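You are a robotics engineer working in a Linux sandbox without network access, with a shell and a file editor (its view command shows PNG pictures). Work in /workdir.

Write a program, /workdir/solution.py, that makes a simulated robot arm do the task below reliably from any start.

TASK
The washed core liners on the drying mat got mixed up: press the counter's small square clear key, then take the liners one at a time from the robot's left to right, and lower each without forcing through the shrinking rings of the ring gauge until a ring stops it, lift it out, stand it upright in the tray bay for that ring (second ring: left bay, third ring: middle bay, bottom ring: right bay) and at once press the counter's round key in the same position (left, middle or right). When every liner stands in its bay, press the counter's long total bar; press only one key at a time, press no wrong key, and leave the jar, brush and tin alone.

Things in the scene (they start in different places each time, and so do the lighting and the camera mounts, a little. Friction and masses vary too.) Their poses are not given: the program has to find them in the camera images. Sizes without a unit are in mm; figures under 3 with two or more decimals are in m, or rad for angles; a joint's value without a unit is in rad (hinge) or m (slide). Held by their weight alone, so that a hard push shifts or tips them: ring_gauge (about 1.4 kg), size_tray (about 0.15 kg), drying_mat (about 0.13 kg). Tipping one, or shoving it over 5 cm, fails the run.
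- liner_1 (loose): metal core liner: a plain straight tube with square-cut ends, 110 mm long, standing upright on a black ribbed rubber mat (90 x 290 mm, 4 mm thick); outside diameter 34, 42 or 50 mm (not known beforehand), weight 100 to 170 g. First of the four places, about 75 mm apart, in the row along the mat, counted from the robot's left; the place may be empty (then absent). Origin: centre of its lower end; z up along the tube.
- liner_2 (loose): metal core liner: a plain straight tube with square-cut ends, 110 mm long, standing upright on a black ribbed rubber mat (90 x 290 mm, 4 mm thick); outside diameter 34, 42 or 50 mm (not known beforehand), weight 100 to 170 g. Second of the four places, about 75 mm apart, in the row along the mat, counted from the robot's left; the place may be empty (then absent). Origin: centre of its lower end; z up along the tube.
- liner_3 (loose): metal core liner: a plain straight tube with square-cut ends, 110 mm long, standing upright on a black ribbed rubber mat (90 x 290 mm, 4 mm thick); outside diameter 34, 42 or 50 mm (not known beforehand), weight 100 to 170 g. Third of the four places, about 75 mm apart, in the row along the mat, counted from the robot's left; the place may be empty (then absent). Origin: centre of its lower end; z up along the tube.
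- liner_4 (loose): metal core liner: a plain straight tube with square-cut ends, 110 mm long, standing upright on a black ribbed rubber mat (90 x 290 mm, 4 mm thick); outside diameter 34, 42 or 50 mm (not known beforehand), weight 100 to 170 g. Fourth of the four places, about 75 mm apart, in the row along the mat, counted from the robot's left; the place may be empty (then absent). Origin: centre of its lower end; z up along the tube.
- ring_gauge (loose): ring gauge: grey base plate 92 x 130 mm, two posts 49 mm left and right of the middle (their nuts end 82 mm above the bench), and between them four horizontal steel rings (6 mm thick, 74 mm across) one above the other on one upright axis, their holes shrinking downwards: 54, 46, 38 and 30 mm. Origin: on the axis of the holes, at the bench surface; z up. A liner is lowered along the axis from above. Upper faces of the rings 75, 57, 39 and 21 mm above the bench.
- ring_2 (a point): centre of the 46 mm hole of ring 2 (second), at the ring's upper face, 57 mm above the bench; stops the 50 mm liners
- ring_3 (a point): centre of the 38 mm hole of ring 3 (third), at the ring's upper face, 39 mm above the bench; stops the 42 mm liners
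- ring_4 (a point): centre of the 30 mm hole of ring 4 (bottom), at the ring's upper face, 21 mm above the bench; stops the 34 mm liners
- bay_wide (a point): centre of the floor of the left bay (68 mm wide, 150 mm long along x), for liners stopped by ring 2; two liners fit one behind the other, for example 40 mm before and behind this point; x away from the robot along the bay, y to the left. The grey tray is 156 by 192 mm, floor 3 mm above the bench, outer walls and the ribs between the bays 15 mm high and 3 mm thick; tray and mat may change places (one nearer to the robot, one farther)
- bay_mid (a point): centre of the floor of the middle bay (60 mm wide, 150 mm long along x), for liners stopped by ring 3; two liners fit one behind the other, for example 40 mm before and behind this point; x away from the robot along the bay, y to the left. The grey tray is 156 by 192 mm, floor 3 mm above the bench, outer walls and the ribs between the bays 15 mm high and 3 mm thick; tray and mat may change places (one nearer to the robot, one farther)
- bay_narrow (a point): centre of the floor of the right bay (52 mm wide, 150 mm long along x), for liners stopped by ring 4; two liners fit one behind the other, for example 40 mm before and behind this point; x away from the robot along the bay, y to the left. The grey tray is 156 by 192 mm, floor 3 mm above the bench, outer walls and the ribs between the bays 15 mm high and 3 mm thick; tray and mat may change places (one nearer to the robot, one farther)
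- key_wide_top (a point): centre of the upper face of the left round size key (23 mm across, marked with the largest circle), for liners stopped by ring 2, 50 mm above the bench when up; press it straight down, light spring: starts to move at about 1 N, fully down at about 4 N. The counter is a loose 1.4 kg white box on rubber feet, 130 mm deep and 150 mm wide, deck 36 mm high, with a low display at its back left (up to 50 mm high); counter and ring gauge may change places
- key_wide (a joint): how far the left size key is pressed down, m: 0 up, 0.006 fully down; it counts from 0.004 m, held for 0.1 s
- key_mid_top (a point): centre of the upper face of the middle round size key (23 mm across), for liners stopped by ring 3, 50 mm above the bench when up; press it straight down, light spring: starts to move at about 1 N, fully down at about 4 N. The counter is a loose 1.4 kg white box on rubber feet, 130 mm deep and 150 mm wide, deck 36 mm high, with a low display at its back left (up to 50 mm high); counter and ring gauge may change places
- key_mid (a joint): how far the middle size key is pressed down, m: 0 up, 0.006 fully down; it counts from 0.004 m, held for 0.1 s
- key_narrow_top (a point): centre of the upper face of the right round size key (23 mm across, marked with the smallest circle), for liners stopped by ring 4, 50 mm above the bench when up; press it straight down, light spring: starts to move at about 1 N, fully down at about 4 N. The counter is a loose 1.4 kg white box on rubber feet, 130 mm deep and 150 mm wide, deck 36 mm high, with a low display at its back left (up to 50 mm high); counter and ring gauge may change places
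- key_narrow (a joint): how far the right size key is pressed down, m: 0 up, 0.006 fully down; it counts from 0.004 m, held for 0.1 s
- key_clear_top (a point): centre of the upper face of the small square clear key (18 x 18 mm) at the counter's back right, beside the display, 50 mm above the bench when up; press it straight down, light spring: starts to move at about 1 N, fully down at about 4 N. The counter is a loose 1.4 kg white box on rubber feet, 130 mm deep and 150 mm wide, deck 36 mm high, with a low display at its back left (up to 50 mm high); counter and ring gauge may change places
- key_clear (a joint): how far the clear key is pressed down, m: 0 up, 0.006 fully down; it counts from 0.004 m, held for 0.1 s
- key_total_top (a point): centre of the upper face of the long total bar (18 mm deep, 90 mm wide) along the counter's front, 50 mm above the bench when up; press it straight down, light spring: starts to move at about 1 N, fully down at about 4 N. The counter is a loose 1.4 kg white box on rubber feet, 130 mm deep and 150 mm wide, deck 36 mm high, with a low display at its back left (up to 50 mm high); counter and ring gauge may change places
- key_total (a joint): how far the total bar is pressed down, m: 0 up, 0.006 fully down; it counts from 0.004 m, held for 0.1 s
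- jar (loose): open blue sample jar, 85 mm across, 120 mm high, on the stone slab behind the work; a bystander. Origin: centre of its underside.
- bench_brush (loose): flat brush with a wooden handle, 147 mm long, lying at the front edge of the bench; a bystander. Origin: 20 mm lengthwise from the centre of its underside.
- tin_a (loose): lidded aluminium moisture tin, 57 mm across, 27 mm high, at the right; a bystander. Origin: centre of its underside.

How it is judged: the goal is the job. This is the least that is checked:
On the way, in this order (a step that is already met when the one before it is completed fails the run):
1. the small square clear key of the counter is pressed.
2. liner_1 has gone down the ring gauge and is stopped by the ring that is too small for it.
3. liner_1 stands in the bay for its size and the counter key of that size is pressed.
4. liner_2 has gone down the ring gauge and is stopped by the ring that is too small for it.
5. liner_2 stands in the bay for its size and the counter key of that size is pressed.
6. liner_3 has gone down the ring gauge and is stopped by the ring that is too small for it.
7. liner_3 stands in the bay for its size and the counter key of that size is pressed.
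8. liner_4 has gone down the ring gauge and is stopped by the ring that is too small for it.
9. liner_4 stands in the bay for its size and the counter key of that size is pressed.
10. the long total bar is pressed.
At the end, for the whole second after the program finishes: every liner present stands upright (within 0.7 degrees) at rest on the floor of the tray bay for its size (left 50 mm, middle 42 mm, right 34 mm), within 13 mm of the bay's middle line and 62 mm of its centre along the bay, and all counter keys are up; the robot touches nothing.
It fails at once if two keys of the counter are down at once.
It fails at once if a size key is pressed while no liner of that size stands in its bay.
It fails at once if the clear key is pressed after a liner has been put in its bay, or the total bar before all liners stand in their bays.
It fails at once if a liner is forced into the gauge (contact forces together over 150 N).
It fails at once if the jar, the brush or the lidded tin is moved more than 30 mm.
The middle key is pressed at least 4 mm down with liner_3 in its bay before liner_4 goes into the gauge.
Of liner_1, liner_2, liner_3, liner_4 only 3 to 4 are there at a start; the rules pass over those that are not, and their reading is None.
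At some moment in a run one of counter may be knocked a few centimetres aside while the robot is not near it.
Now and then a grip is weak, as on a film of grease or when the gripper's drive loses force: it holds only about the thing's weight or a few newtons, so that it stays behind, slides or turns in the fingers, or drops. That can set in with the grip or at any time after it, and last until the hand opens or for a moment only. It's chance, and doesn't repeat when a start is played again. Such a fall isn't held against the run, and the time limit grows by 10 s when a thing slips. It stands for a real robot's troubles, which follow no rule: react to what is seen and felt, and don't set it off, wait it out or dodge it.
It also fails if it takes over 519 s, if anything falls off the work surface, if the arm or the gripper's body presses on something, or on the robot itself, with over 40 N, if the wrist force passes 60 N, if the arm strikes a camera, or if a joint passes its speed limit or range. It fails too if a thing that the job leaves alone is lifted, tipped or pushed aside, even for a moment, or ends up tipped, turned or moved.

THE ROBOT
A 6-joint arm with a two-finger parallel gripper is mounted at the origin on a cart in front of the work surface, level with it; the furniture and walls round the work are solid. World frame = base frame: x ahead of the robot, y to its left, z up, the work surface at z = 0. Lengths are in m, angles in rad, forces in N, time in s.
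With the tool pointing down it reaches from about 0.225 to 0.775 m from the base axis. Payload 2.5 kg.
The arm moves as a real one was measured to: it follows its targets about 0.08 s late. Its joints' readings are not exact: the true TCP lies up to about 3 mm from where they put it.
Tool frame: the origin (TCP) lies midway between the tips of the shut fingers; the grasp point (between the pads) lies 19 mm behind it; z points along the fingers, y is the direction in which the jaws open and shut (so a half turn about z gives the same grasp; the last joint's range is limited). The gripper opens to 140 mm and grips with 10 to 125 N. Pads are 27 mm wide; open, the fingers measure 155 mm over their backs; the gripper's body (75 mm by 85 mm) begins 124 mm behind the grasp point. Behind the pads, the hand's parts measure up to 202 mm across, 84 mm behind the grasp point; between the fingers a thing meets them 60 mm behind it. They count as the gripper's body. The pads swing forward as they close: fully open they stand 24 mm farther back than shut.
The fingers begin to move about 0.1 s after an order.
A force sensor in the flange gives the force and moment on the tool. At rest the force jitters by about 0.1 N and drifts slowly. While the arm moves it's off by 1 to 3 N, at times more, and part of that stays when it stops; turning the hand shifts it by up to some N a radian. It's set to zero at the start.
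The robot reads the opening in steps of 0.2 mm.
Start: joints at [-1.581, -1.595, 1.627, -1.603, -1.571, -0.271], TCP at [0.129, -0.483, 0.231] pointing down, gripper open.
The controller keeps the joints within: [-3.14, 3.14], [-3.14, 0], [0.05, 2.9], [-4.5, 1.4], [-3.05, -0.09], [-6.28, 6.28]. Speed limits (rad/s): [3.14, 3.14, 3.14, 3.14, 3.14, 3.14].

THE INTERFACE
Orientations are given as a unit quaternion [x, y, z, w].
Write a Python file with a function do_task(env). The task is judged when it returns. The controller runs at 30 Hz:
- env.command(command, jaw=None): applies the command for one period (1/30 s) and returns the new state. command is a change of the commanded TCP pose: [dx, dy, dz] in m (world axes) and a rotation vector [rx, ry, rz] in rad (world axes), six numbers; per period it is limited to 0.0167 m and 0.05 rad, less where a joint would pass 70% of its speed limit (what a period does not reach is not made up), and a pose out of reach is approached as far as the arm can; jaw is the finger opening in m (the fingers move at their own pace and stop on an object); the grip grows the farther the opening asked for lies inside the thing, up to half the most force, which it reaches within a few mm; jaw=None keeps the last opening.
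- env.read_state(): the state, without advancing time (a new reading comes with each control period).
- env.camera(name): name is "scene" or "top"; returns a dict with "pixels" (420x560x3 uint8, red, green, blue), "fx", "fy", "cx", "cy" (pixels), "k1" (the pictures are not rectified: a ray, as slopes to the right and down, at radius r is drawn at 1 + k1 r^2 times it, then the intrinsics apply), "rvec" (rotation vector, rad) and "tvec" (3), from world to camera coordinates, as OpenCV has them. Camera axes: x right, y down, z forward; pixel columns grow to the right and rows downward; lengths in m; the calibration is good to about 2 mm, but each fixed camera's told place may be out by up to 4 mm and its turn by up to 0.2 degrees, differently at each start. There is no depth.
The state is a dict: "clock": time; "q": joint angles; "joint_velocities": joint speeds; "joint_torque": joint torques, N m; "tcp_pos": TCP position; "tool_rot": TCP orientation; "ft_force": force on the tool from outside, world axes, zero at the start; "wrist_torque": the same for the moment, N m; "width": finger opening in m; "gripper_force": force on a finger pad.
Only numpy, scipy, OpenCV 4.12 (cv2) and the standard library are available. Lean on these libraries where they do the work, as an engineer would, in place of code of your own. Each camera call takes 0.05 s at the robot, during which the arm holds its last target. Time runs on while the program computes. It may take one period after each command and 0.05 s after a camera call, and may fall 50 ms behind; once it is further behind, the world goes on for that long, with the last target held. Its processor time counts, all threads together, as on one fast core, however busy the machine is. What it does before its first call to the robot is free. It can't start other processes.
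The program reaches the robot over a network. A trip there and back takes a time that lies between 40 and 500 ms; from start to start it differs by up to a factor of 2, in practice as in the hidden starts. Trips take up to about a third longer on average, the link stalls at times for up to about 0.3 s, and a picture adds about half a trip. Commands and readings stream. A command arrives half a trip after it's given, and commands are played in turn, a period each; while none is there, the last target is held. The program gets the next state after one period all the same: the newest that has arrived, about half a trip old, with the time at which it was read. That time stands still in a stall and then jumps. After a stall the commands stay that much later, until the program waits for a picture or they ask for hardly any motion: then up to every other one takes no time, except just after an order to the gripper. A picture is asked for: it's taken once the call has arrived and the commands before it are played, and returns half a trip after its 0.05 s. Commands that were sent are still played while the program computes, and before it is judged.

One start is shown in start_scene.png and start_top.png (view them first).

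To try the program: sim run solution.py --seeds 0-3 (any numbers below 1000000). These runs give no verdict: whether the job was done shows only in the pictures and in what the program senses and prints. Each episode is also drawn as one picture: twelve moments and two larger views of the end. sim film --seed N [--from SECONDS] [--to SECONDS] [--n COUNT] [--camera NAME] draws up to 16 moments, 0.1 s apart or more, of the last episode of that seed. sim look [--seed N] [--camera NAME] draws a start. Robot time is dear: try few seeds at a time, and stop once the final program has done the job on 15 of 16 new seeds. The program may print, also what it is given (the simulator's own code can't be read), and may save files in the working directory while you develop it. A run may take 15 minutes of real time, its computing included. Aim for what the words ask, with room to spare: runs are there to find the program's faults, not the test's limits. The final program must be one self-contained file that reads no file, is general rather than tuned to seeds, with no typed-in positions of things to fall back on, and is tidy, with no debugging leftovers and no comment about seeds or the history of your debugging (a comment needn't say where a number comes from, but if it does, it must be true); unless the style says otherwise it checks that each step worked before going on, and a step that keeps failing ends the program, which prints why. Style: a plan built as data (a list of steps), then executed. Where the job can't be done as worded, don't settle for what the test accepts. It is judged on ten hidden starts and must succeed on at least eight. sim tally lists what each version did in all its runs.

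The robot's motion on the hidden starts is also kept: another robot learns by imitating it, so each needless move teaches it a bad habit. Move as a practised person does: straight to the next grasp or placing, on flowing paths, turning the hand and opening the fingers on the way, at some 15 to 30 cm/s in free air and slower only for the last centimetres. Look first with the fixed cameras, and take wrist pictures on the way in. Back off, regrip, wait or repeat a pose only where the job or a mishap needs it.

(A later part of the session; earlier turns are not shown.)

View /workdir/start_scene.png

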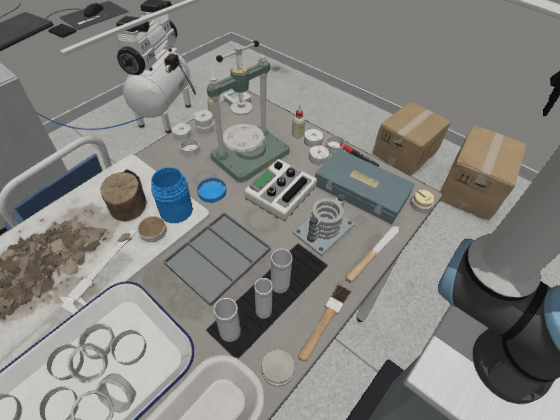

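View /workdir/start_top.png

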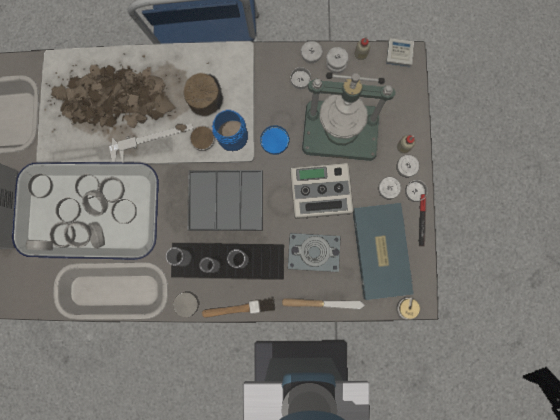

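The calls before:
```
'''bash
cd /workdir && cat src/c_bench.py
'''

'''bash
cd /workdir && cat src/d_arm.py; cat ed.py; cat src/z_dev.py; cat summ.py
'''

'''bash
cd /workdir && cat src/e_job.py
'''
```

```text
# ---------------------------------------------------------------- the bench

@dataclass(eq=False)
class Liner:
    centre: np.ndarray
    diameter: float
    axis: np.ndarray
    size: Size = None       # as the gauge told
    shelved: bool = False
    counted: bool = False

    @property
    def foot(self):
        return self.centre - self.axis * LINER_LENGTH / 2

    @property
    def head(self):
        return self.centre + self.axis * LINER_LENGTH / 2

    @property
    def upright(self):
        return self.axis[2] == 1

    @property
    def lying(self):
        return self.axis[2] < 0.75

    def stand_at(self, foot):
        self.centre, self.axis = foot + UP * LINER_LENGTH / 2, UP


Block = namedtuple("Block", "pose half rounding top")    # an obstacle: an upright box with rounded corners


class Bench:
    """What is known of the things, and the looks that keep it up to date."""

    def __init__(self, env):
        self.env = env
        shots = [env.camera(name) for name in CAMERAS]
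        top, scene = (View(shot) for shot in shots)
        yaws = yaw_range(0, 20)
        mat = self.certain("mat", locate(top, MAT, WORK_AREA, yaws), 1.2)
        gauge = self.certain("gauge", locate(top, GAUGE, WORK_AREA, yaws), 0.55)
        counter = self.certain("counter", locate(top, COUNTER, WORK_AREA, yaws), 1.0)
        seen = self.liners_on_mat(top, scene, mat)
        if not seen:
            raise GiveUp("no liners are seen on the mat")

        sightings = [pair for _, pair in seen]
        sightings.append([np.r_[pose[:2], GAUGE_TOP]
                          for pose in (gauge, locate(scene, GAUGE, around(gauge, 16 * MM), gauge[2:])[0])])
        self.errors = dict(zip(CAMERAS, camera_errors((top, scene), np.array(sightings))))
        self.first = top, scene = [View(shot, error) for shot, error in zip(shots, self.errors.values())]

        def again(model, pose):
            return locate(top, model, around(pose, 12 * MM), pose[2:])[0]

        self.mat, self.counter = again(MAT, mat), again(counter_model(top, counter), counter)
        self.gauge = refine(self.first, GAUGE, again(GAUGE, gauge))[0]
        self.tray = self.certain("tray", find_tray(self.first, WORK_AREA, yaws), 0.9)
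        self.liners = []
        for diameter, (head, _) in seen:
            centre = head - UP * LINER_LENGTH / 2
            shift, _ = best_shift([standing_score(view, centre, diameter) for view in self.first], 12 * MM)
            self.liners.append(Liner(centre + np.r_[shift, 0], diameter, UP))
        self.liners.sort(key=lambda liner: -liner.centre[1])
        self.untouched = False      # whether no liner has been handled since stock was last taken
        if max(Counter(liner.diameter for liner in self.liners).values()) > 2:
            raise GiveUp("more than two liners are of one size, and a bay holds only two")

    @staticmethod
    def certain(name, found, least):
        pose, fit = found
        print("DBG", name, "%.2f" % fit, end=" ")
        if fit < least:
            raise GiveUp(f"the {name} is not in sight")
        return pose

    @staticmethod
    def liners_on_mat(top, scene, mat):
        """For each liner its diameter, and the centre of its upper end as each camera has it."""
        area, z = (mat[0] - 0.05, mat[0] + 0.05, mat[1] - 0.14, mat[1] + 0.14), MAT_TOP + LINER_LENGTH
        rims = []
        for size in SIZES:
            model = rim_model(size.diameter, z)
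            rims += [(*refine([top], model, pose), size.diameter) for pose in search(top, model, area, count=5)]
        seen = []
        for pose, fit, diameter in sorted(rims, key=lambda rim: -rim[1]):
            head = np.r_[pose[:2], z]
            if fit > 0.45 and all(np.linalg.norm(head - pair[0]) > 45 * MM for _, pair in seen):
                shift, second = best_shift([standing_score(scene, head - UP * LINER_LENGTH / 2, diameter)], 16 * MM)
                print("DBG(%.1f %.1f)" % (fit, second), end=" ")
                if fit + second > 3.3:
                    seen.append((diameter, (head, head + np.r_[shift, 0])))
        return seen

    def picture(self, name):
        return View(self.env.camera(name), self.errors[name])

    def follow_counter(self, view):
        self.counter, score = follow(view, counter_model(view, self.counter), self.counter, 0.08, 28)
        print("DBG counter %.2f" % score, self.counter * [1e3, 1e3, 57.3])
        if score < 0.7:
            raise Mishap("the counter is not to be seen")

    def follow_liner(self, views, liner):
        """Whether a liner is seen standing at or near its place, which is then updated."""
        def nearer(view):
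            return [tube_corners(other.centre, other.axis, other.diameter) for other in self.liners
                    if other.upright and np.linalg.norm(other.centre - view.eye) < np.linalg.norm(liner.centre - view.eye) - 20 * MM]

        scores = [standing_score(view, liner.centre, liner.diameter, nearer(view)) for view in views]
        for reach in (6 * MM, 26 * MM):
            shift, fit = best_shift(scores, reach)
            print("DBG liner %.2f" % fit, shift * 1e3, len(views))
            if fit > (2.5 if len(views) == 1 else 2.1):
                if np.linalg.norm(shift) > 2 * MM:
                    liner.centre = liner.centre + np.r_[shift, 0]
                return True
        return False

    def follow_gauge(self, view, hidden_by):
        model = local(view.beside(placed(GAUGE, self.gauge), hidden_by), self.gauge)
        print("DBG gauge", (refine([view], model, self.gauge)[0] - self.gauge) * [1e3, 1e3, 57.3])
        self.gauge, score = follow(view, model, self.gauge, 0.05, 20, least=0.5)
        print("DBG gauge %.2f" % score, self.gauge * [1e3, 1e3, 57.3])
        if score < 0.5:
            raise Mishap("the gauge is not to be seen")

    def take_stock(self):
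        """With the arm out of the way: find everything anew, fallen liners too."""
        views = [self.picture(name) for name in CAMERAS]
        top = views[0]
        self.follow_counter(top)
        tray, fit = find_tray(views, around(self.tray, 0.04), yaw_range(self.tray[2], 12))
        print("DBG tray", tray, fit)
        if fit > 0.9 and np.linalg.norm((tray - self.tray) * (1, 1, 0.1)) > 3 * MM:
            self.tray = tray
        self.mat, _ = follow(top, MAT, self.mat, 0.04)
        self.gauge, _ = follow(top, GAUGE, self.gauge, 0.05, 20)
        found = [liner for liner in self.liners if liner.upright and self.follow_liner(views, liner)]
        for liner in self.liners:
            if liner not in found:
                self.seek(views, liner, found)
                found.append(liner)
        for liner in self.liners:
            liner.shelved = self.in_bay(liner)
        self.untouched = True

    def seek(self, views, liner, found):
        """Find a liner that is not where it was: standing, leaning or lying."""
        known = [tube_corners(other.centre, other.axis, other.diameter + 4 * MM) for other in found]
        maps = [changes(view, before, known) for view, before in zip(views, self.first)]
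        *pose, fit = find_standing(views, maps, liner.diameter, [other.head for other in found])
        print("DBG standing", pose[0] * 1e3, pose[1], fit)
        foot = pose[0] - pose[1] * LINER_LENGTH / 2
        supported = abs(foot[2] - 5 * MM) < 10 * MM or self.in_gauge(foot)
        options = [(pose, fit - (4.3 if supported else 6))]
        if fit < 6:
            *pose, fit = find_lying(views, maps, liner.diameter)
            print("DBG lying", pose[0] * 1e3, pose[1], fit)
            options.append((pose, 2 * (fit - 3.1)))
        pose, margin = best_of(options)
        if margin < 0:
            raise Mishap("a liner is nowhere to be seen")
        liner.centre, liner.axis = pose
        if liner.upright:
            liner.stand_at(np.r_[liner.centre[:2], self.floor_under(liner.foot, liner)])

    def in_gauge(self, point):
        return np.linalg.norm(point[:2] - self.gauge[:2]) < 15 * MM

    def floor_under(self, foot, liner):
        """The height of what a liner stands on, if that is near the height its foot was seen at."""
        floor = 0.0
        if self.in_gauge(foot):
            floor = size_of(liner.diameter).ring_top
        elif (np.abs(local(foot, self.tray)[:2]) < (78 * MM, 96 * MM)).all():
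            floor = TRAY_FLOOR
        elif (np.abs(local(foot, self.mat)[:2]) < (45 * MM, 145 * MM)).all():
            floor = MAT_TOP
        return floor if abs(foot[2] - floor) < 3 * MM else foot[2]

    def in_bay(self, liner):
        if liner.size is None or not liner.upright or liner.foot[2] > TRAY_TOP / 2:
            return False
        x, y, _ = local(liner.centre, self.tray)
        return abs(y - liner.size.bay_y) < 11 * MM and any(abs(x - slot) < 13 * MM for slot in self.slots(liner))

    def slots(self, liner):
        """Where along its bay a liner may stand: in the middle, unless it has to share the bay."""
        shared = any(other.diameter == liner.diameter for other in self.liners if other is not liner)
        return (-BAY_SLOT, BAY_SLOT) if shared else (0.0,)

    def done(self):
        return sum(liner.counted for liner in self.liners)

    def key(self, name, z):
        return placed(np.r_[KEYS[name], z], self.counter)

    def obstacles(self, but=None):
        blocks = [Block(self.counter, (65 * MM, 75 * MM), 0, KEY_UP),
                  Block(self.gauge, (37 * MM, 58 * MM), 25 * MM, 82 * MM),
                  Block(self.tray, (78 * MM, 96 * MM), 0, TRAY_FLOOR),
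                  Block(self.mat, (45 * MM, 145 * MM), 0, MAT_TOP),
                  Block(np.zeros(3), (1, 1), 0, 0)]
        for a, b in np.array(TRAY_WALLS) * MM:
            pose = np.r_[placed((a + b) / 2, self.tray), self.tray[2]]
            blocks.append(Block(pose, np.abs(b - a) / 2 + 1.5 * MM, 0, TRAY_TOP))
        for liner in self.liners:
            r = liner.diameter / 2
            if liner is but:
                continue
            pose = np.r_[liner.centre[:2], np.arctan2(liner.axis[1], liner.axis[0])]
            sine, cosine = abs(liner.axis[2]), np.hypot(*liner.axis[:2])
            blocks.append(Block(pose, (cosine * LINER_LENGTH / 2 + sine * r, r), sine * r,
                                liner.centre[2] + sine * LINER_LENGTH / 2 + cosine * r))
        return blocks
```

```text
# ---------------------------------------------------------------- paths

def hand_spheres(width):
    """The hand and wrist as spheres (x, y, z, radius) in the tool frame."""
    w = width / MM / 2
    finger = [(x, w + 4, z, 4) for x in (-10, -3, 3, 10) for z in (-4, -12, -24)]
    finger += [(0, w + 9, -50, 16), (0, w * 0.8 + 28, -75, 18), (0, w * 0.55 + 42, -103, 22)]
    spheres = [(x, side * y, z, r) for x, y, z, r in finger for side in (-1, 1)]
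    return np.array(spheres + [(0, 0, -165, 46), (0, 0, -215, 46), (0, 0, -280, 60), (0, 0, -350, 65)]) * MM


def gaps(positions, rot, spheres, blocks):
    """For each block, its least distance from the spheres over all TCP positions."""
    centres = np.reshape(positions, (-1, 1, 3)) + rot.apply(spheres[:, :3])
    out = []
    for block in blocks:
        p = local(centres, block.pose)
        q = np.abs(p[..., :2]) - block.half + block.rounding
        aside = np.maximum(np.linalg.norm(np.maximum(q, 0), axis=-1) - block.rounding, 0)
        out.append((np.hypot(aside, np.maximum(p[..., 2] - block.top, 0)) - spheres[:, 3]).min())
    return np.array(out)


def arch(a, b, height, rounding):
    """Up from a, across at a height and down to b, with rounded corners."""
    over_a, over_b = np.r_[a[:2], height], np.r_[b[:2], height]
    inward = (over_b - over_a) * rounding
    t = np.linspace(0, 1, 25)[:, None]

    def corner(p, q, r):
        return (1 - t) ** 2 * p + 2 * t * (1 - t) * q + t ** 2 * r

    return np.r_[corner(a, over_a, over_a + inward), np.linspace(over_a + inward, over_b - inward, 25),
                 corner(over_b - inward, over_b, b)]


def clear_arch(a, b, rot, spheres, blocks, lowest):
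    """The shortest arch that keeps clear of the blocks, or as clear of them as its ends are."""
    needed = np.minimum(gaps([a, b], rot, spheres, blocks) - MM, CLEARANCE)
    paths = [arch(a, b, lowest + extra, rounding)
             for extra in np.arange(0, 0.16, 0.015) for rounding in (0.5, 0.3, 0.15)]
    paths.sort(key=lambda path: np.linalg.norm(np.diff(path, axis=0), axis=1).sum())
    for path in paths:
        if (gaps(path, rot, spheres, blocks) >= needed).all():
            return path
    return paths[-1]


def timed(legs):
    """One position per period along legs (points, top speed), from rest to rest."""
    points = np.concatenate([leg for leg, _ in legs])
    caps = np.concatenate([np.full(len(leg), speed) for leg, speed in legs])
    distance = np.r_[0, np.cumsum(np.linalg.norm(np.diff(points, axis=0), axis=1))]
    if distance[-1] < 0.05 * MM:
        return points[-1:]
    s, ds = np.linspace(0, distance[-1], int(distance[-1] / MM) + 5, retstep=True)
    path = np.stack([np.interp(s, distance, p) for p in points.T], axis=1)
    bend = np.linalg.norm(ndimage.gaussian_filter1d(np.gradient(path, ds, axis=0), 4, axis=0, order=1), axis=1) / ds
    v2 = np.minimum(np.interp(s, distance, caps) ** 2, 1.5 * ACCELERATION / (bend + 1e-6))
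    v2[[0, -1]] = 0
    ramp = 2 * ACCELERATION * s
    v2 = np.minimum(np.minimum.accumulate(v2 - ramp) + ramp, np.minimum.accumulate((v2 + ramp)[::-1])[::-1] - ramp)
    v = np.sqrt(np.maximum(v2, 0))
    time = np.r_[0, np.cumsum(2 * ds / (v[1:] + v[:-1]))]
    ticks = np.arange(-PERIOD, time[-1] + 3 * PERIOD, PERIOD)
    return ndimage.uniform_filter1d(np.stack([np.interp(ticks, time, p) for p in path.T], axis=1),
                                    5, axis=0, mode="nearest")


# ---------------------------------------------------------------- the arm

class Arm:
    """Streams poses to the robot. Positions are as the cameras see them, not as the joints read."""

    def __init__(self, env):
        self.env = env
        self.state = env.read_state()
        self.offset = np.zeros(3)
        self.pos = self.tcp         # pos, rot and jaw are the commanded values
        self.rot = Rotation.from_quat(self.state["tool_rot"])
        self.jaw = self.state["width"]
        self.stride = np.zeros(3)
        self.grip = 0.0             # the greatest pad force of the present grip; 0 with empty fingers
        self.slipped = False        # whether that force has fallen off since
        self.lifts = deque([0.0], maxlen=15)

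    @staticmethod
    def sag(pos):
        return UP * SAG * (np.hypot(*pos[:2]) - 0.37)

    @property
    def tcp(self):
        """The latest reading of the position."""
        return self.state["tcp_pos"] + self.offset - self.sag(self.state["tcp_pos"])

    def recalibrate(self, shift):
        self.offset = self.offset + shift
        self.pos = self.pos + shift

    def step(self, pos=None, rot=None):
        """One control period, with a watch on the grip."""
        pos = self.pos if pos is None else pos
        rot = self.rot if rot is None else rot
        self.stride = pos - self.pos
        command = np.r_[self.stride + self.sag(pos) - self.sag(self.pos), (rot * self.rot.inv()).as_rotvec()]
        self.state = self.env.command(command, self.jaw)
        self.pos, self.rot = pos, rot
        self.lifts.append(self.state["ft_force"][2])
        if self.grip:
            force = self.state["gripper_force"]
            self.grip = max(self.grip, force)
            self.slipped |= force < 0.72 * min(self.grip, GRIP_FORCE)
            if force < 0.2 and self.state["width"] < self.jaw + 0.3 * MM:
                self.grip = 0.0
                raise Mishap("the liner has left the fingers")

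    def hold(self, seconds):
        for _ in range(round(seconds / PERIOD)):
            self.step()

    def wait_for(self, condition, seconds):
        for _ in range(round(seconds / PERIOD)):
            if condition():
                return True
            self.step()
        return False

    def halt(self):
        """Brake, wait for the readings to catch up and go on from where the arm is."""
        stride = self.stride
        for share in (0.8, 0.6, 0.4, 0.2):
            self.step(self.pos + share * stride)
        if not self.wait_for(lambda: np.linalg.norm(self.tcp - self.pos) < MM, 2.0):
            self.pos, self.rot = self.tcp, Rotation.from_quat(self.state["tool_rot"])

    def run(self, legs, rot=None, jaw=None, free=(-np.inf, -np.inf)):
        """Follow legs (points, top speed).

        The fingers move and the hand turns on the way, from when it has risen to the first
        of the free heights until it sinks below the second.
        """
        path = timed([(self.pos[None], legs[0][1])] + legs)
        first = np.argmax(path[:, 2] >= free[0])
        last = max(first, len(path) - 1 - np.argmax(path[::-1, 2] >= free[1]))
        start = self.rot
        turn = np.zeros(3) if rot is None else (rot * start.inv()).as_rotvec()
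        ticks = int(np.linalg.norm(turn) * np.pi / 2 / TURN_SPEED / PERIOD)
        if ticks > last - first:
            stretch = np.linspace(first, last, ticks + 1)
            slowed = np.stack([np.interp(stretch, np.arange(len(path)), p) for p in path.T], axis=1)
            path, last = np.r_[path[:first], slowed, path[last + 1:]], first + ticks
        leaving = True              # the readings may still show the last contact
        for i, pos in enumerate(path):
            if jaw is not None and i >= first:
                self.jaw = jaw
            share = (1 - np.cos(np.pi * np.clip((i - first) / max(last - first, 1), 0, 1))) / 2
            self.step(pos, Rotation.from_rotvec(turn * share) * start)
            leaving = leaving and np.linalg.norm(self.tcp - path[0]) < 3 * MM
            if np.linalg.norm(self.state["ft_force"]) > BUMP_FORCE and not leaving:
                for back in np.linspace(self.pos, self.tcp, int(np.linalg.norm(self.tcp - self.pos) / 0.01) + 2):
                    self.step(back)
                self.step()
                raise Jam("the hand met something unexpected")

    def ease_grip(self):
        """Open the fingers a little if they hold harder than meant."""
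        excess = self.state["gripper_force"] - GRIP_FORCE
        if excess > 2.5:
            self.jaw += excess / PAD_STIFFNESS

    def move(self, goal, speed):
        self.run([(goal[None], speed)])

    def feel_down(self, highest, lowest, force=TOUCH_FORCE):
        """Creep down to a contact expected between two heights; its height, or None.

        Readings are up to half a second old and the arm is stiff, so the force is kept
        small by never commanding more than LEAD past a height known to be free.
        """
        zero = np.median(self.lifts)
        for _ in range(round(15 / PERIOD)):
            z = self.tcp[2]
            if self.state["ft_force"][2] - zero > force:
                if z > self.pos[2] + 2 * LEAD:      # met early, while the arm was still under way
                    self.wait_for(lambda: self.tcp[2] < self.pos[2] + 2 * LEAD, 0.5)
                    z = self.tcp[2]
                self.step(np.r_[self.pos[:2], z + 0.2 * MM])
                self.step()
                return z
            if z < lowest:
                return None
            room = self.pos[2] - (min(z, highest) - LEAD)
            self.step(self.pos - UP * np.clip(room / 5, 0, ENTRY_SPEED * PERIOD))
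        raise Jam("the hand does not get down")


def sub(f,a,b):
    f='src/'+{'A':'a_head','B':'b_vision','C':'c_bench','D':'d_arm','E':'e_job'}[f]+'.py'
    s=open(f).read(); assert s.count(a)==1,(f,a,s.count(a)); open(f,'w').write(s.replace(a,b))
def between(f,a,b,new):
    f='src/'+{'A':'a_head','B':'b_vision','C':'c_bench','D':'d_arm','E':'e_job'}[f]+'.py'
    s=open(f).read(); i=s.index(a); j=s.index(b,i); open(f,'w').write(s[:i]+new+s[j:])

import pickle, os, sys
np.set_printoptions(precision=2, suppress=True, linewidth=200)
_do = do_task
REC = dict(log=[], pics=[], dbg=[])
class _Env:
    def __init__(s, env): s.e = env
    def read_state(s): return s.e.read_state()
    def command(s, c, jaw=None):
        jaw = HOOK(s, jaw)
        st = s.e.command(c, jaw); REC['log'].append((np.array(c), jaw, st)); return st
    def camera(s, n):
        c = s.e.camera(n); REC['pics'].append((n, c, len(REC['log']))); return c
HOOK = lambda s, jaw: jaw
def _probe(job):
    arm = job.arm; arm.move(arm.pos + UP * 5 * MM, .03); arm.hold(.8); c = arm.pos.copy(); out = []
    for d in ((1,0,0),(-1,0,0),(0,1,0),(0,-1,0)):
        d = np.array(d, float); T = []
        for _ in range(8): arm.step(); T.append(arm.state['wrist_torque'])
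        t0 = np.mean(T, 0)
        while np.linalg.norm((arm.state['wrist_torque'] - t0)[:2]) < .25 and (arm.pos - c) @ d < .006: arm.step(arm.pos + d * .0015 / 30)
        out.append((arm.tcp - c) @ d * 1e3); arm.move(c, .03); arm.hold(.5)
    print('PROBE', np.array(out), 'liner is off by', (out[1]-out[0])/2, (out[3]-out[2])/2)
    REC['dbg'].append(('truth', np.array([out[1]-out[0], out[3]-out[2]])/2e3, c))
def _dbg(self, tag, **k):
    if tag == 'probe':
        if PROBE: _probe(self)
    else: REC['dbg'].append((tag, {a: (b.__dict__ if isinstance(b, View) else [v.__dict__ for v in b] if a == 'first' else b) for a, b in k.items()}))
Job.dbg = _dbg
PROBE = False
def do_task(env):
    try: _do(_Env(env))
    finally:
        n = 'rec/r%03d.pkl' % len(os.listdir('rec')); pickle.dump(REC, open(n, 'wb')); print(n)
import re,sys
for blk in re.split(r'(?m)^(?=seed \d+:)',open(sys.argv[1]).read()):
    if not blk.strip(): continue
    L=blk.splitlines(); print(L[0],re.search(r"wrist_N': [\d.]+",blk).group(0))
    def mn(p): v=[float(x) for x in re.findall(p,blk)]; return min(v) if v else None
    print('   min: liner',mn(r'DBG liner ([\d.]+)'),'gauge',mn(r'DBG gauge ([\d.]+) \['),'counter',mn(r'DBG counter ([\d.]+) \['),'tips',mn(r'DBG tips \[.*?\] (\d\.\d\d)'),'calib',mn(r'DBG calib \[.*?\] \S+ (\d\.\d\d)'),'held',mn(r'DBG held \[.*?\] ([\d.]+)'),'knocks',len(set(re.findall(r'DBG counter [\d.]+ (\[.*\])',blk)))-1,len(set(re.findall(r'DBG gauge [\d.]+ (\[.*\])',blk)))-1)
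    for l in L[3:]:
        if ('DBG' not in l and 'drawn' not in l and not l.endswith(' run')) or re.search(r'True|standing|lying|slant|upright|tight.*\d$',l): print('  ',l.strip()[:170])
```

```text
# ---------------------------------------------------------------- the steps

class Job:
    """The steps of the job. Each checks its outcome and raises Mishap if it is wrong."""

    def __init__(self, env):
        self.bench = Bench(env)
        self.arm = Arm(env)
        self.rot = hand_down(self.bench.mat[2])
        self.cleared = self.totalled = False
        self.held = None            # the liner in the hand
        self.hang = None            # from the TCP to its foot
        self.exit_height = None     # the hand has to rise straight to this height before it goes on
        self.view = None            # the picture taken over the counter

    # Moves that the steps share.

    def travel(self, goal, entry=0.0, jaw=None, rot=None, along=UP):
        """One flowing move over whatever is in the way, ending in a straight entry along an axis."""
        arm = self.arm
        rot = self.rot if rot is None else rot
        a = np.r_[arm.pos[:2], max(arm.pos[2], self.exit_height or 0)]
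        b = goal + along * entry
        spheres = hand_spheres(arm.jaw if jaw is None else jaw)
        if self.held and not self.held.lying:
            tube = tube_corners(self.hang + UP * LINER_LENGTH / 2, UP, self.held.diameter)[::2]
            spheres = np.r_[spheres, np.c_[rot.inv().apply(tube), np.zeros(len(tube))]]
        lowest = max(a[2] + (25 * MM if self.exit_height else 0), b[2] + 20 * MM)
        path = clear_arch(a, b, rot, spheres, self.bench.obstacles(but=self.held), lowest)
        self.exit_height = None
        arm.run([(a[None], NEAR_SPEED), (path, TRAVEL_SPEED), (np.array([b, goal]), NEAR_SPEED)],
                rot, jaw, free=(a[2] - MM, b[2]))

    def look(self):
        self.arm.hold(0.1)
        return self.bench.picture("scene")

    def room(self, tcp, rot, width, liner):
        """The least distance of the hand from anything but a liner, as it closes on that from an opening."""
        shut = liner.diameter if width < LINER_LENGTH else LINER_LENGTH
        return gaps(tcp, rot, np.r_[hand_spheres(width), hand_spheres(shut)], self.bench.obstacles(liner)).min()

    def close_on(self, liner, force, width=None):
        """Grip a liner and check that the fingers meet it firmly, at the opening they should."""
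        arm, width = self.arm, width or liner.diameter
        opening = arm.jaw
        for _ in range(2):
            arm.jaw = width - force / PAD_STIFFNESS
            arm.hold(0.3)
            if arm.wait_for(lambda: arm.state["gripper_force"] > 6 and abs(arm.state["width"] - width) < 3 * MM, 1.5):
                print("DBG grip", arm.state["gripper_force"], arm.state["width"])
                arm.grip, arm.slipped = arm.state["gripper_force"], False
                self.held, liner.shelved, self.bench.untouched = liner, False, False
                return
            arm.jaw = opening
            arm.wait_for(lambda: arm.state["width"] > opening - 2 * MM, 1.5)
        self.exit_height = arm.pos[2] + GRIP_DEPTH + 10 * MM
        raise Mishap("the fingers get no firm hold of the liner")

    def let_go(self):
        arm = self.arm
        arm.grip, arm.jaw = 0.0, arm.jaw + 15 * MM
        self.held, self.exit_height = None, arm.pos[2] + GRIP_DEPTH + 10 * MM
        arm.hold(0.3)

    def set_down(self, foot, doubt=DOUBT, entry=TRAY_TOP + 15 * MM, rot=None):
        """Stand the held liner at a place, by touch, and let go. A later picture checks it."""
        goal = foot - self.hang
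        self.travel(goal + UP * doubt, entry, rot=rot)
        z = self.arm.feel_down(goal[2] + doubt, goal[2] - doubt - 3 * MM)
        print("DBG floor", z and (z - goal[2]) * 1e3, self.arm.slipped)
        self.held.stand_at(foot)
        self.let_go()

    # The counter.

    def reach_counter(self, key):
        """Stop just over a key and see that the counter and the liners are where they should be."""
        bench = self.bench
        self.travel(bench.key(key, KEY_UP + 30 * MM), jaw=0.0)
        self.view = self.look()
        bench.follow_counter(self.view)
        for liner in () if bench.untouched else bench.liners:
            seen = bench.follow_liner([self.view], liner)
            if liner.shelved and not (seen or bench.follow_liner([bench.picture("top"), self.view], liner)):
                raise Mishap("a liner does not stand where it was put")
            if liner.shelved and not bench.in_bay(liner):
                raise Mishap("a liner is not in its bay")

    def press(self, key, doubt=DOUBT):
        """Press a key down to its stop; returns by how much the stop was higher than expected."""
        arm = self.arm
        over, into = self.bench.key(key, KEY_UP + 10 * MM), self.bench.key(key, KEY_DOWN + doubt)
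        way = over[None]
        if np.linalg.norm(over[:2] - arm.pos[:2]) > 12 * MM:
            rise = np.r_[arm.pos[:2], max(arm.pos[2], over[2])]
            way = arch(rise, over, max(rise[2], over[2] + 12 * MM), 0.5)
        arm.run([(way, NEAR_SPEED), (np.array([over, into]), ENTRY_SPEED)])
        stop = arm.feel_down(into[2], KEY_DOWN - doubt - 2 * MM, force=7.0)
        print("DBG key", key, stop)
        self.exit_height = KEY_UP + 12 * MM
        if stop is None or stop > KEY_DOWN + doubt + 2 * MM:
            raise Mishap(f"the {key} key was missed")
        return stop - KEY_DOWN

    def press_clear(self):
        """Press the clear key. Its stop and the picture before it tell where the hand really is."""
        arm = self.arm
        pictured = arm.pos
        lift = -self.press("clear", doubt=1.5 * MM)
        self.cleared = True
        shift, fit = find_fingertips(self.view, pictured + UP * lift, arm.rot, 0.0, 9 * MM)
        print("DBG calib", shift * 1e3, lift * 1e3, fit)
        arm.recalibrate(np.r_[shift if fit > 0.9 else (0, 0), lift])

    def press_size(self, liner):
        self.press(liner.size.key)
        liner.counted = True

    def press_total(self):
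        self.press("total")
        self.totalled = True

    def withdraw(self):
        arm = self.arm
        arm.move(np.r_[arm.pos[:2], max(arm.pos[2], KEY_UP + 70 * MM)], TRAVEL_SPEED)
        if not arm.wait_for(lambda: arm.tcp[2] > KEY_UP + 20 * MM, 2.0):
            raise Mishap("the hand does not come off the counter")

    # The liners.

    def pick(self, liner):
        """Take a standing liner by its upper end, with the jaws across the row if there is room."""
        arm = self.arm
        goal, width = liner.head - liner.axis * GRIP_DEPTH, liner.diameter + 22 * MM
        lean = Rotation.align_vectors(liner.axis, UP)[0]
        rots = [lean * hand_down(self.bench.mat[2] + yaw) for yaw in np.radians([0, 30, -30, 60, -60, 90])]
        rot = max(rots, key=lambda rot: min(self.room(goal, rot, width, liner), 4 * MM))
        self.travel(goal, GRIP_DEPTH + 8 * MM, width, rot, along=liner.axis)
        self.close_on(liner, GRIP_FORCE)
        self.hang = -UP * (LINER_LENGTH - GRIP_DEPTH)
        if not liner.upright:
            arm.move(goal + liner.axis * 25 * MM, ENTRY_SPEED)
        clear = GAUGE_TOP + 12 * MM if self.bench.in_gauge(liner.foot) else liner.foot[2] + 35 * MM
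        self.exit_height = clear - self.hang[2]

    def aim_at_gauge(self, liner):
        """Stop over the gauge and see how it, the fingers and the liner lie. Returns the doubt in height."""
        arm, bench = self.arm, self.bench
        self.travel(np.r_[bench.gauge[:2], GAUGE_TOP + 22 * MM] - self.hang)
        view, width = self.look(), arm.state["width"]
        arm.ease_grip()
        self.dbg("hover", view=view, pos=arm.pos.copy(), rot=arm.rot, width=width, hang=self.hang.copy(), D=liner.diameter, gauge=bench.gauge.copy(), first=bench.first)
        tube = tube_corners(arm.pos + self.hang + UP * LINER_LENGTH / 2, UP, liner.diameter + 3 * MM)
        bench.follow_gauge(view, hidden_by=tube)
        shift, fit = find_fingertips(view, arm.pos, arm.rot, width, 5 * MM, tube)
        print("DBG tips", shift * 1e3, fit, arm.state["gripper_force"])
        if fit > 0.9:
            arm.recalibrate(np.r_[shift, 0])
        shift, tilt, fit = find_held_liner(view, arm.pos, arm.rot, width, arm.pos + self.hang, liner.diameter,
                                           arm.slipped)
        if fit < 1.6:
            raise Mishap("the liner is not seen hanging in the fingers")
        self.hang = self.hang + shift
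        if abs(tilt) > np.radians(3):
            raise Mishap("the liner has turned in the fingers")
        arm.slipped |= abs(shift[2]) > 2.5 * MM
        return 2.5 * MM if arm.slipped or abs(shift[2]) > 0.1 * MM else DOUBT

    def thread(self, ring_top, doubt):
        """Lower the liner through the one ring that it only just passes, trying nearby if it catches."""
        arm = self.arm
        aim, level = self.bench.gauge[:2] - self.hang[:2], ring_top - self.hang[2]
        bearings = np.radians([120, 300, 30, 210, 75, 255, 165, 345])
        for nudge in [(0, 0)] + [turned((r, 0), bearing) for r in (2 * MM, 4 * MM) for bearing in bearings]:
            xy = aim + nudge
            sideways = np.linalg.norm(xy - arm.pos[:2]) > 4 * MM
            over = np.r_[xy, max(arm.pos[2] - (0 if sideways else 10 * MM), level + doubt + 2 * MM)]
            arm.run([(np.array([over, np.r_[xy, level + doubt]]), ENTRY_SPEED)])
            caught = arm.feel_down(level + doubt, level - doubt - MM)
            print("DBG tight", nudge, caught and (caught - level) * 1e3)
            if caught is None:
                return
            level, doubt = caught, DOUBT
            self.hang[2] = ring_top - level
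            arm.move(np.r_[xy, level + 3 * MM], ENTRY_SPEED)
            arm.wait_for(lambda: arm.tcp[2] > level + 1.5 * MM, 1.5)
        raise Mishap("the liner does not pass the ring")

    def gauge(self, liner):
        """Lower the liner into the gauge until a ring stops it. That ring gives its size."""
        arm = self.arm
        expected = size_of(liner.diameter).ring_top
        doubt = self.aim_at_gauge(liner)
        self.thread(expected + RING_PITCH, doubt)
        level = expected - self.hang[2]
        arm.move(np.r_[arm.pos[:2], level + doubt], ENTRY_SPEED)
        stop = arm.feel_down(level + doubt, level - doubt - 4 * MM)
        print("DBG stop", stop and (stop - level) * 1e3, arm.slipped)
        if stop is None:
            liner.stand_at(np.r_[self.bench.gauge[:2], expected])
            raise Jam("no ring was felt to stop the liner")
        size = min(SIZES, key=lambda size: abs(size.ring_top - stop - self.hang[2]))
        if size.ring_top != expected:
            raise Jam("the ring that stopped the liner does not agree with its width")
        liner.size, self.hang[2] = size, size.ring_top - stop
        liner.stand_at(arm.pos + self.hang)
        self.dbg("probe", job=self)
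        if arm.slipped:             # the gauge holds the liner while the grip is renewed
            self.let_go()
            arm.move(liner.head - UP * GRIP_DEPTH, ENTRY_SPEED)
            arm.wait_for(lambda: arm.state["width"] > liner.diameter + 5 * MM, 1.5)
            self.close_on(liner, GRIP_FORCE)
            self.hang = liner.foot - arm.pos
        self.exit_height = GAUGE_TOP + 12 * MM - self.hang[2]

    def shelve(self, liner):
        """Stand the liner in its bay, at the place farthest from the other liners."""
        bench = self.bench
        others = [other.centre[:2] for other in bench.liners if other is not liner]
        feet = [placed(np.array([x, liner.size.bay_y, TRAY_FLOOR]), bench.tray) for x in bench.slots(liner)]
        self.set_down(max(feet, key=lambda foot: min((np.linalg.norm(foot[:2] - p) for p in others), default=0)))
        liner.shelved = True

    # After a mishap.

    def free_places(self, liner):
        """Places on the mat with room for a liner, or else the one with the most room."""
        feet = [placed(np.array([0, y, MAT_TOP]), self.bench.mat) for y in np.arange(-110, 111, 20) * MM]
        body = np.array([[0, 0, TRAY_TOP + liner.diameter, liner.diameter / 2]])
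        blocks = [block for block in self.bench.obstacles(but=liner) if block.top > TRAY_TOP]
        room = np.minimum([gaps(foot, Rotation.identity(), body, blocks).min() for foot in feet], 22 * MM)
        return [foot for foot, gap in zip(feet, room) if gap >= room.max()]

    def nearer(self, jaws, back):
        """The hand with its jaws along one direction and its wrist in another, the nearer way round."""
        rots = [Rotation.from_matrix(np.c_[np.cross(back, way), way, -back]) for way in (jaws, -jaws)]
        return min(rots, key=lambda rot: (rot * self.rot.inv()).magnitude())

    @staticmethod
    def awkwardness(tcp, rot):
        """How far the wrist is out of the range of distances from the base in which the arm works well."""
        reach = np.hypot(*(tcp - rot.apply((0, 0, 0.34)))[:2])
        return max(0.34 - reach, reach - 0.70, 0)

    def slanted_grasp(self, liner):
        """A grasp of a lying liner with the hand leaning towards the end that is to go up."""
        options = []
        for sign, lean, along, depth, play in itertools.product(
                (1, -1), np.radians([45, 30]), (15 * MM, 0, 30 * MM), np.array([10, 6, 3, 0, -2]) * MM, (20 * MM, 10 * MM)):
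            axis, width = sign * liner.axis, liner.diameter + play
            jaws = unit(np.cross(UP, axis))
            over = np.cross(axis, jaws)
            rot = self.nearer(jaws, np.sin(lean) * axis + np.cos(lean) * over)
            tcp = liner.centre + along * axis - depth * over
            cost = (40 * max(2 * MM - self.room(tcp, rot, width, liner), 0) + 3 * self.awkwardness(tcp, rot)
                    - 3 * depth - play + 0.5 * abs(along - 15 * MM) - 0.05 * lean)
            options.append((cost, tcp, rot, width, axis))
        return min(options, key=lambda option: option[0])[1:]

    def sink_onto(self, tcp, rot, width):
        """Bring the open fingers down around a lying liner, the last bit by touch."""
        arm = self.arm
        self.travel(tcp + UP * 4 * MM, 0.14 - tcp[2], width, rot)
        if arm.feel_down(tcp[2] + 4 * MM, tcp[2] + LEAD) is not None:
            arm.move(arm.pos + UP * 1.5 * MM, ENTRY_SPEED)

    def lift_out(self, liner):
        """Take a liner that lies too close to something by its two ends, and lay it on the mat."""
        arm, width = self.arm, LINER_LENGTH + 14 * MM
        rot = self.nearer(liner.axis, unit(UP - liner.axis * liner.axis[2]))
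        tips = liner.centre + UP * 3 * MM
        if self.room(tips, rot, width, liner) < -MM:
            raise GiveUp("a fallen liner lies where the fingers cannot get at it")
        self.sink_onto(tips + rot.apply(UP) * pad_retreat(LINER_LENGTH), rot, width)
        self.close_on(liner, FIRM_FORCE, LINER_LENGTH)
        to_centre = rot.inv().apply(liner.centre - arm.pos)
        centres = [foot + UP * liner.diameter / 2 for foot in self.free_places(liner)]
        ends = [self.nearer(turned((1, 0, 0), self.bench.mat[2] + yaw), UP) for yaw in (0, np.pi / 2)]
        others = [other.centre[:2] for other in self.bench.liners if other is not liner]
        centre, end = max(itertools.product(centres, ends), key=lambda option: (
            min(self.room(*option, width, liner), 8 * MM),
            min((np.linalg.norm(option[0][:2] - p) for p in others), default=0)))
        goal = centre - end.apply(to_centre)
        self.exit_height = 0.16
        self.travel(goal + UP * 4 * MM, 0.16 - goal[2], rot=end)
        arm.feel_down(goal[2] + 4 * MM, goal[2] - 5 * MM)
        self.let_go()
        liner.centre, liner.axis = centre, end.apply((0, 1, 0))
        self.exit_height = 0.14

    def stand_up(self, liner):
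        """Take a fallen liner, turn it upright in the air and stand it on the mat."""
        arm, height = self.arm, 0.20
        tcp, rot, width, axis = self.slanted_grasp(liner)
        print("DBG slant", tcp * 1e3, rot.apply((0, 0, -1)), width, self.room(tcp, rot, width, liner), self.awkwardness(tcp, rot))
        if self.room(tcp, rot, width, liner) < -1.5 * MM:
            self.lift_out(liner)
            tcp, rot, width, axis = self.slanted_grasp(liner)
        self.sink_onto(tcp, rot, width)
        self.close_on(liner, FIRM_FORCE)

        to_foot = liner.centre - axis * LINER_LENGTH / 2 - arm.pos
        righting = Rotation.align_vectors(UP, axis)[0]
        options = []
        for foot, yaw in itertools.product(self.free_places(liner), np.radians(np.arange(-180, 180, 20))):
            turn = Rotation.from_euler("z", yaw) * righting
            goal, end = foot - turn.apply(to_foot), turn * rot
            cost = (20 * max(12 * MM - self.room(goal, end, width, liner), 0) + 3 * self.awkwardness(goal, end)
                    + 0.1 * abs(end.apply(UP)[:2] @ unit(goal[:2])) + 0.03 * abs(yaw)
                    + 0.1 * np.linalg.norm(goal - arm.pos))
            options.append((cost, foot, turn))
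        _, foot, turn = min(options, key=lambda option: option[0])
        print("DBG upright", _, foot * 1e3, (turn * rot).apply((0, 0, -1)))
        self.hang, self.exit_height = turn.apply(to_foot), height
        self.set_down(foot, 5 * MM, height - (foot - self.hang)[2], turn * rot)
        self.exit_height = liner.head[2] + 25 * MM

    def look_over(self):
        """Take the arm out of the cameras' way and find everything anew."""
        self.travel(LOOKOUT)
        self.arm.hold(0.1)
        self.bench.take_stock()

    def recover(self, mishap):
        """Get the hand empty and find out how things stand."""
        arm, bench, liner = self.arm, self.bench, self.held
        arm.halt()
        if liner and arm.grip and not liner.lying and not isinstance(mishap, Jam):
            self.exit_height = GAUGE_TOP + 12 * MM - self.hang[2]
            self.set_down(min(self.free_places(liner), key=lambda foot: np.linalg.norm(foot - arm.pos)), 6 * MM)
        elif liner:
            self.let_go()
        self.exit_height = self.exit_height or arm.pos[2] + 30 * MM
        if liner and liner.upright:
            view = self.look()
            if all(other.upright and bench.follow_liner([view], other) for other in bench.liners):
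                liner.shelved = bench.in_bay(liner)
                return
        self.look_over()

    def dbg(self, tag, **k):
        pass


# ---------------------------------------------------------------- the plan

Step = namedtuple("Step", "action arguments")


def make_plan(job):
    """The steps that are left, given the state of the bench."""
    liners = job.bench.liners
    plan = [] if job.cleared else [Step(job.reach_counter, ("clear",)), Step(job.press_clear, ())]
    for liner in liners:
        if liner.lying:
            return plan + [Step(job.stand_up, (liner,)), Step(job.look_over, ())]
    for liner in liners:
        if not liner.shelved:
            plan.append(Step(job.pick, (liner,)))
            if liner.size is None:
                plan.append(Step(job.gauge, (liner,)))
            plan.append(Step(job.shelve, (liner,)))
        if not liner.counted:
            plan += [Step(job.reach_counter, (size_of(liner.diameter).key,)), Step(job.press_size, (liner,))]
    if not job.totalled:
        if not plan or plan[-1].action != job.press_size:
            plan.append(Step(job.reach_counter, ("total",)))
        plan.append(Step(job.press_total, ()))
    return plan + [Step(job.withdraw, ())]


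def execute(job):
    """Work through the plan. A mishap is followed by a recovery and a new plan."""
    plan, failures = make_plan(job), Counter()
    while plan:
        step = plan.pop(0)
        try:
            step.action(*step.arguments)
        except Mishap as mishap:
            name = step.action.__name__
            print(f"{job.arm.state['clock']:.1f} s, {name}: {mishap}")
            failures[name, job.bench.done()] += 1
            if failures[name, job.bench.done()] >= MAX_FAILURES:
                raise GiveUp(f"{name} keeps failing: {mishap}") from mishap
            plan = [Step(job.recover, (mishap,))]
        else:
            if step.action in (job.recover, job.look_over):
                plan = make_plan(job)


def do_task(env):
    try:
        job = Job(env)
        execute(job)
    except GiveUp as reason:
        print(f"Stopped: {reason}")
    else:
        print("Done. Liners from left to right:", ", ".join(liner.size.key for liner in job.bench.liners))
```

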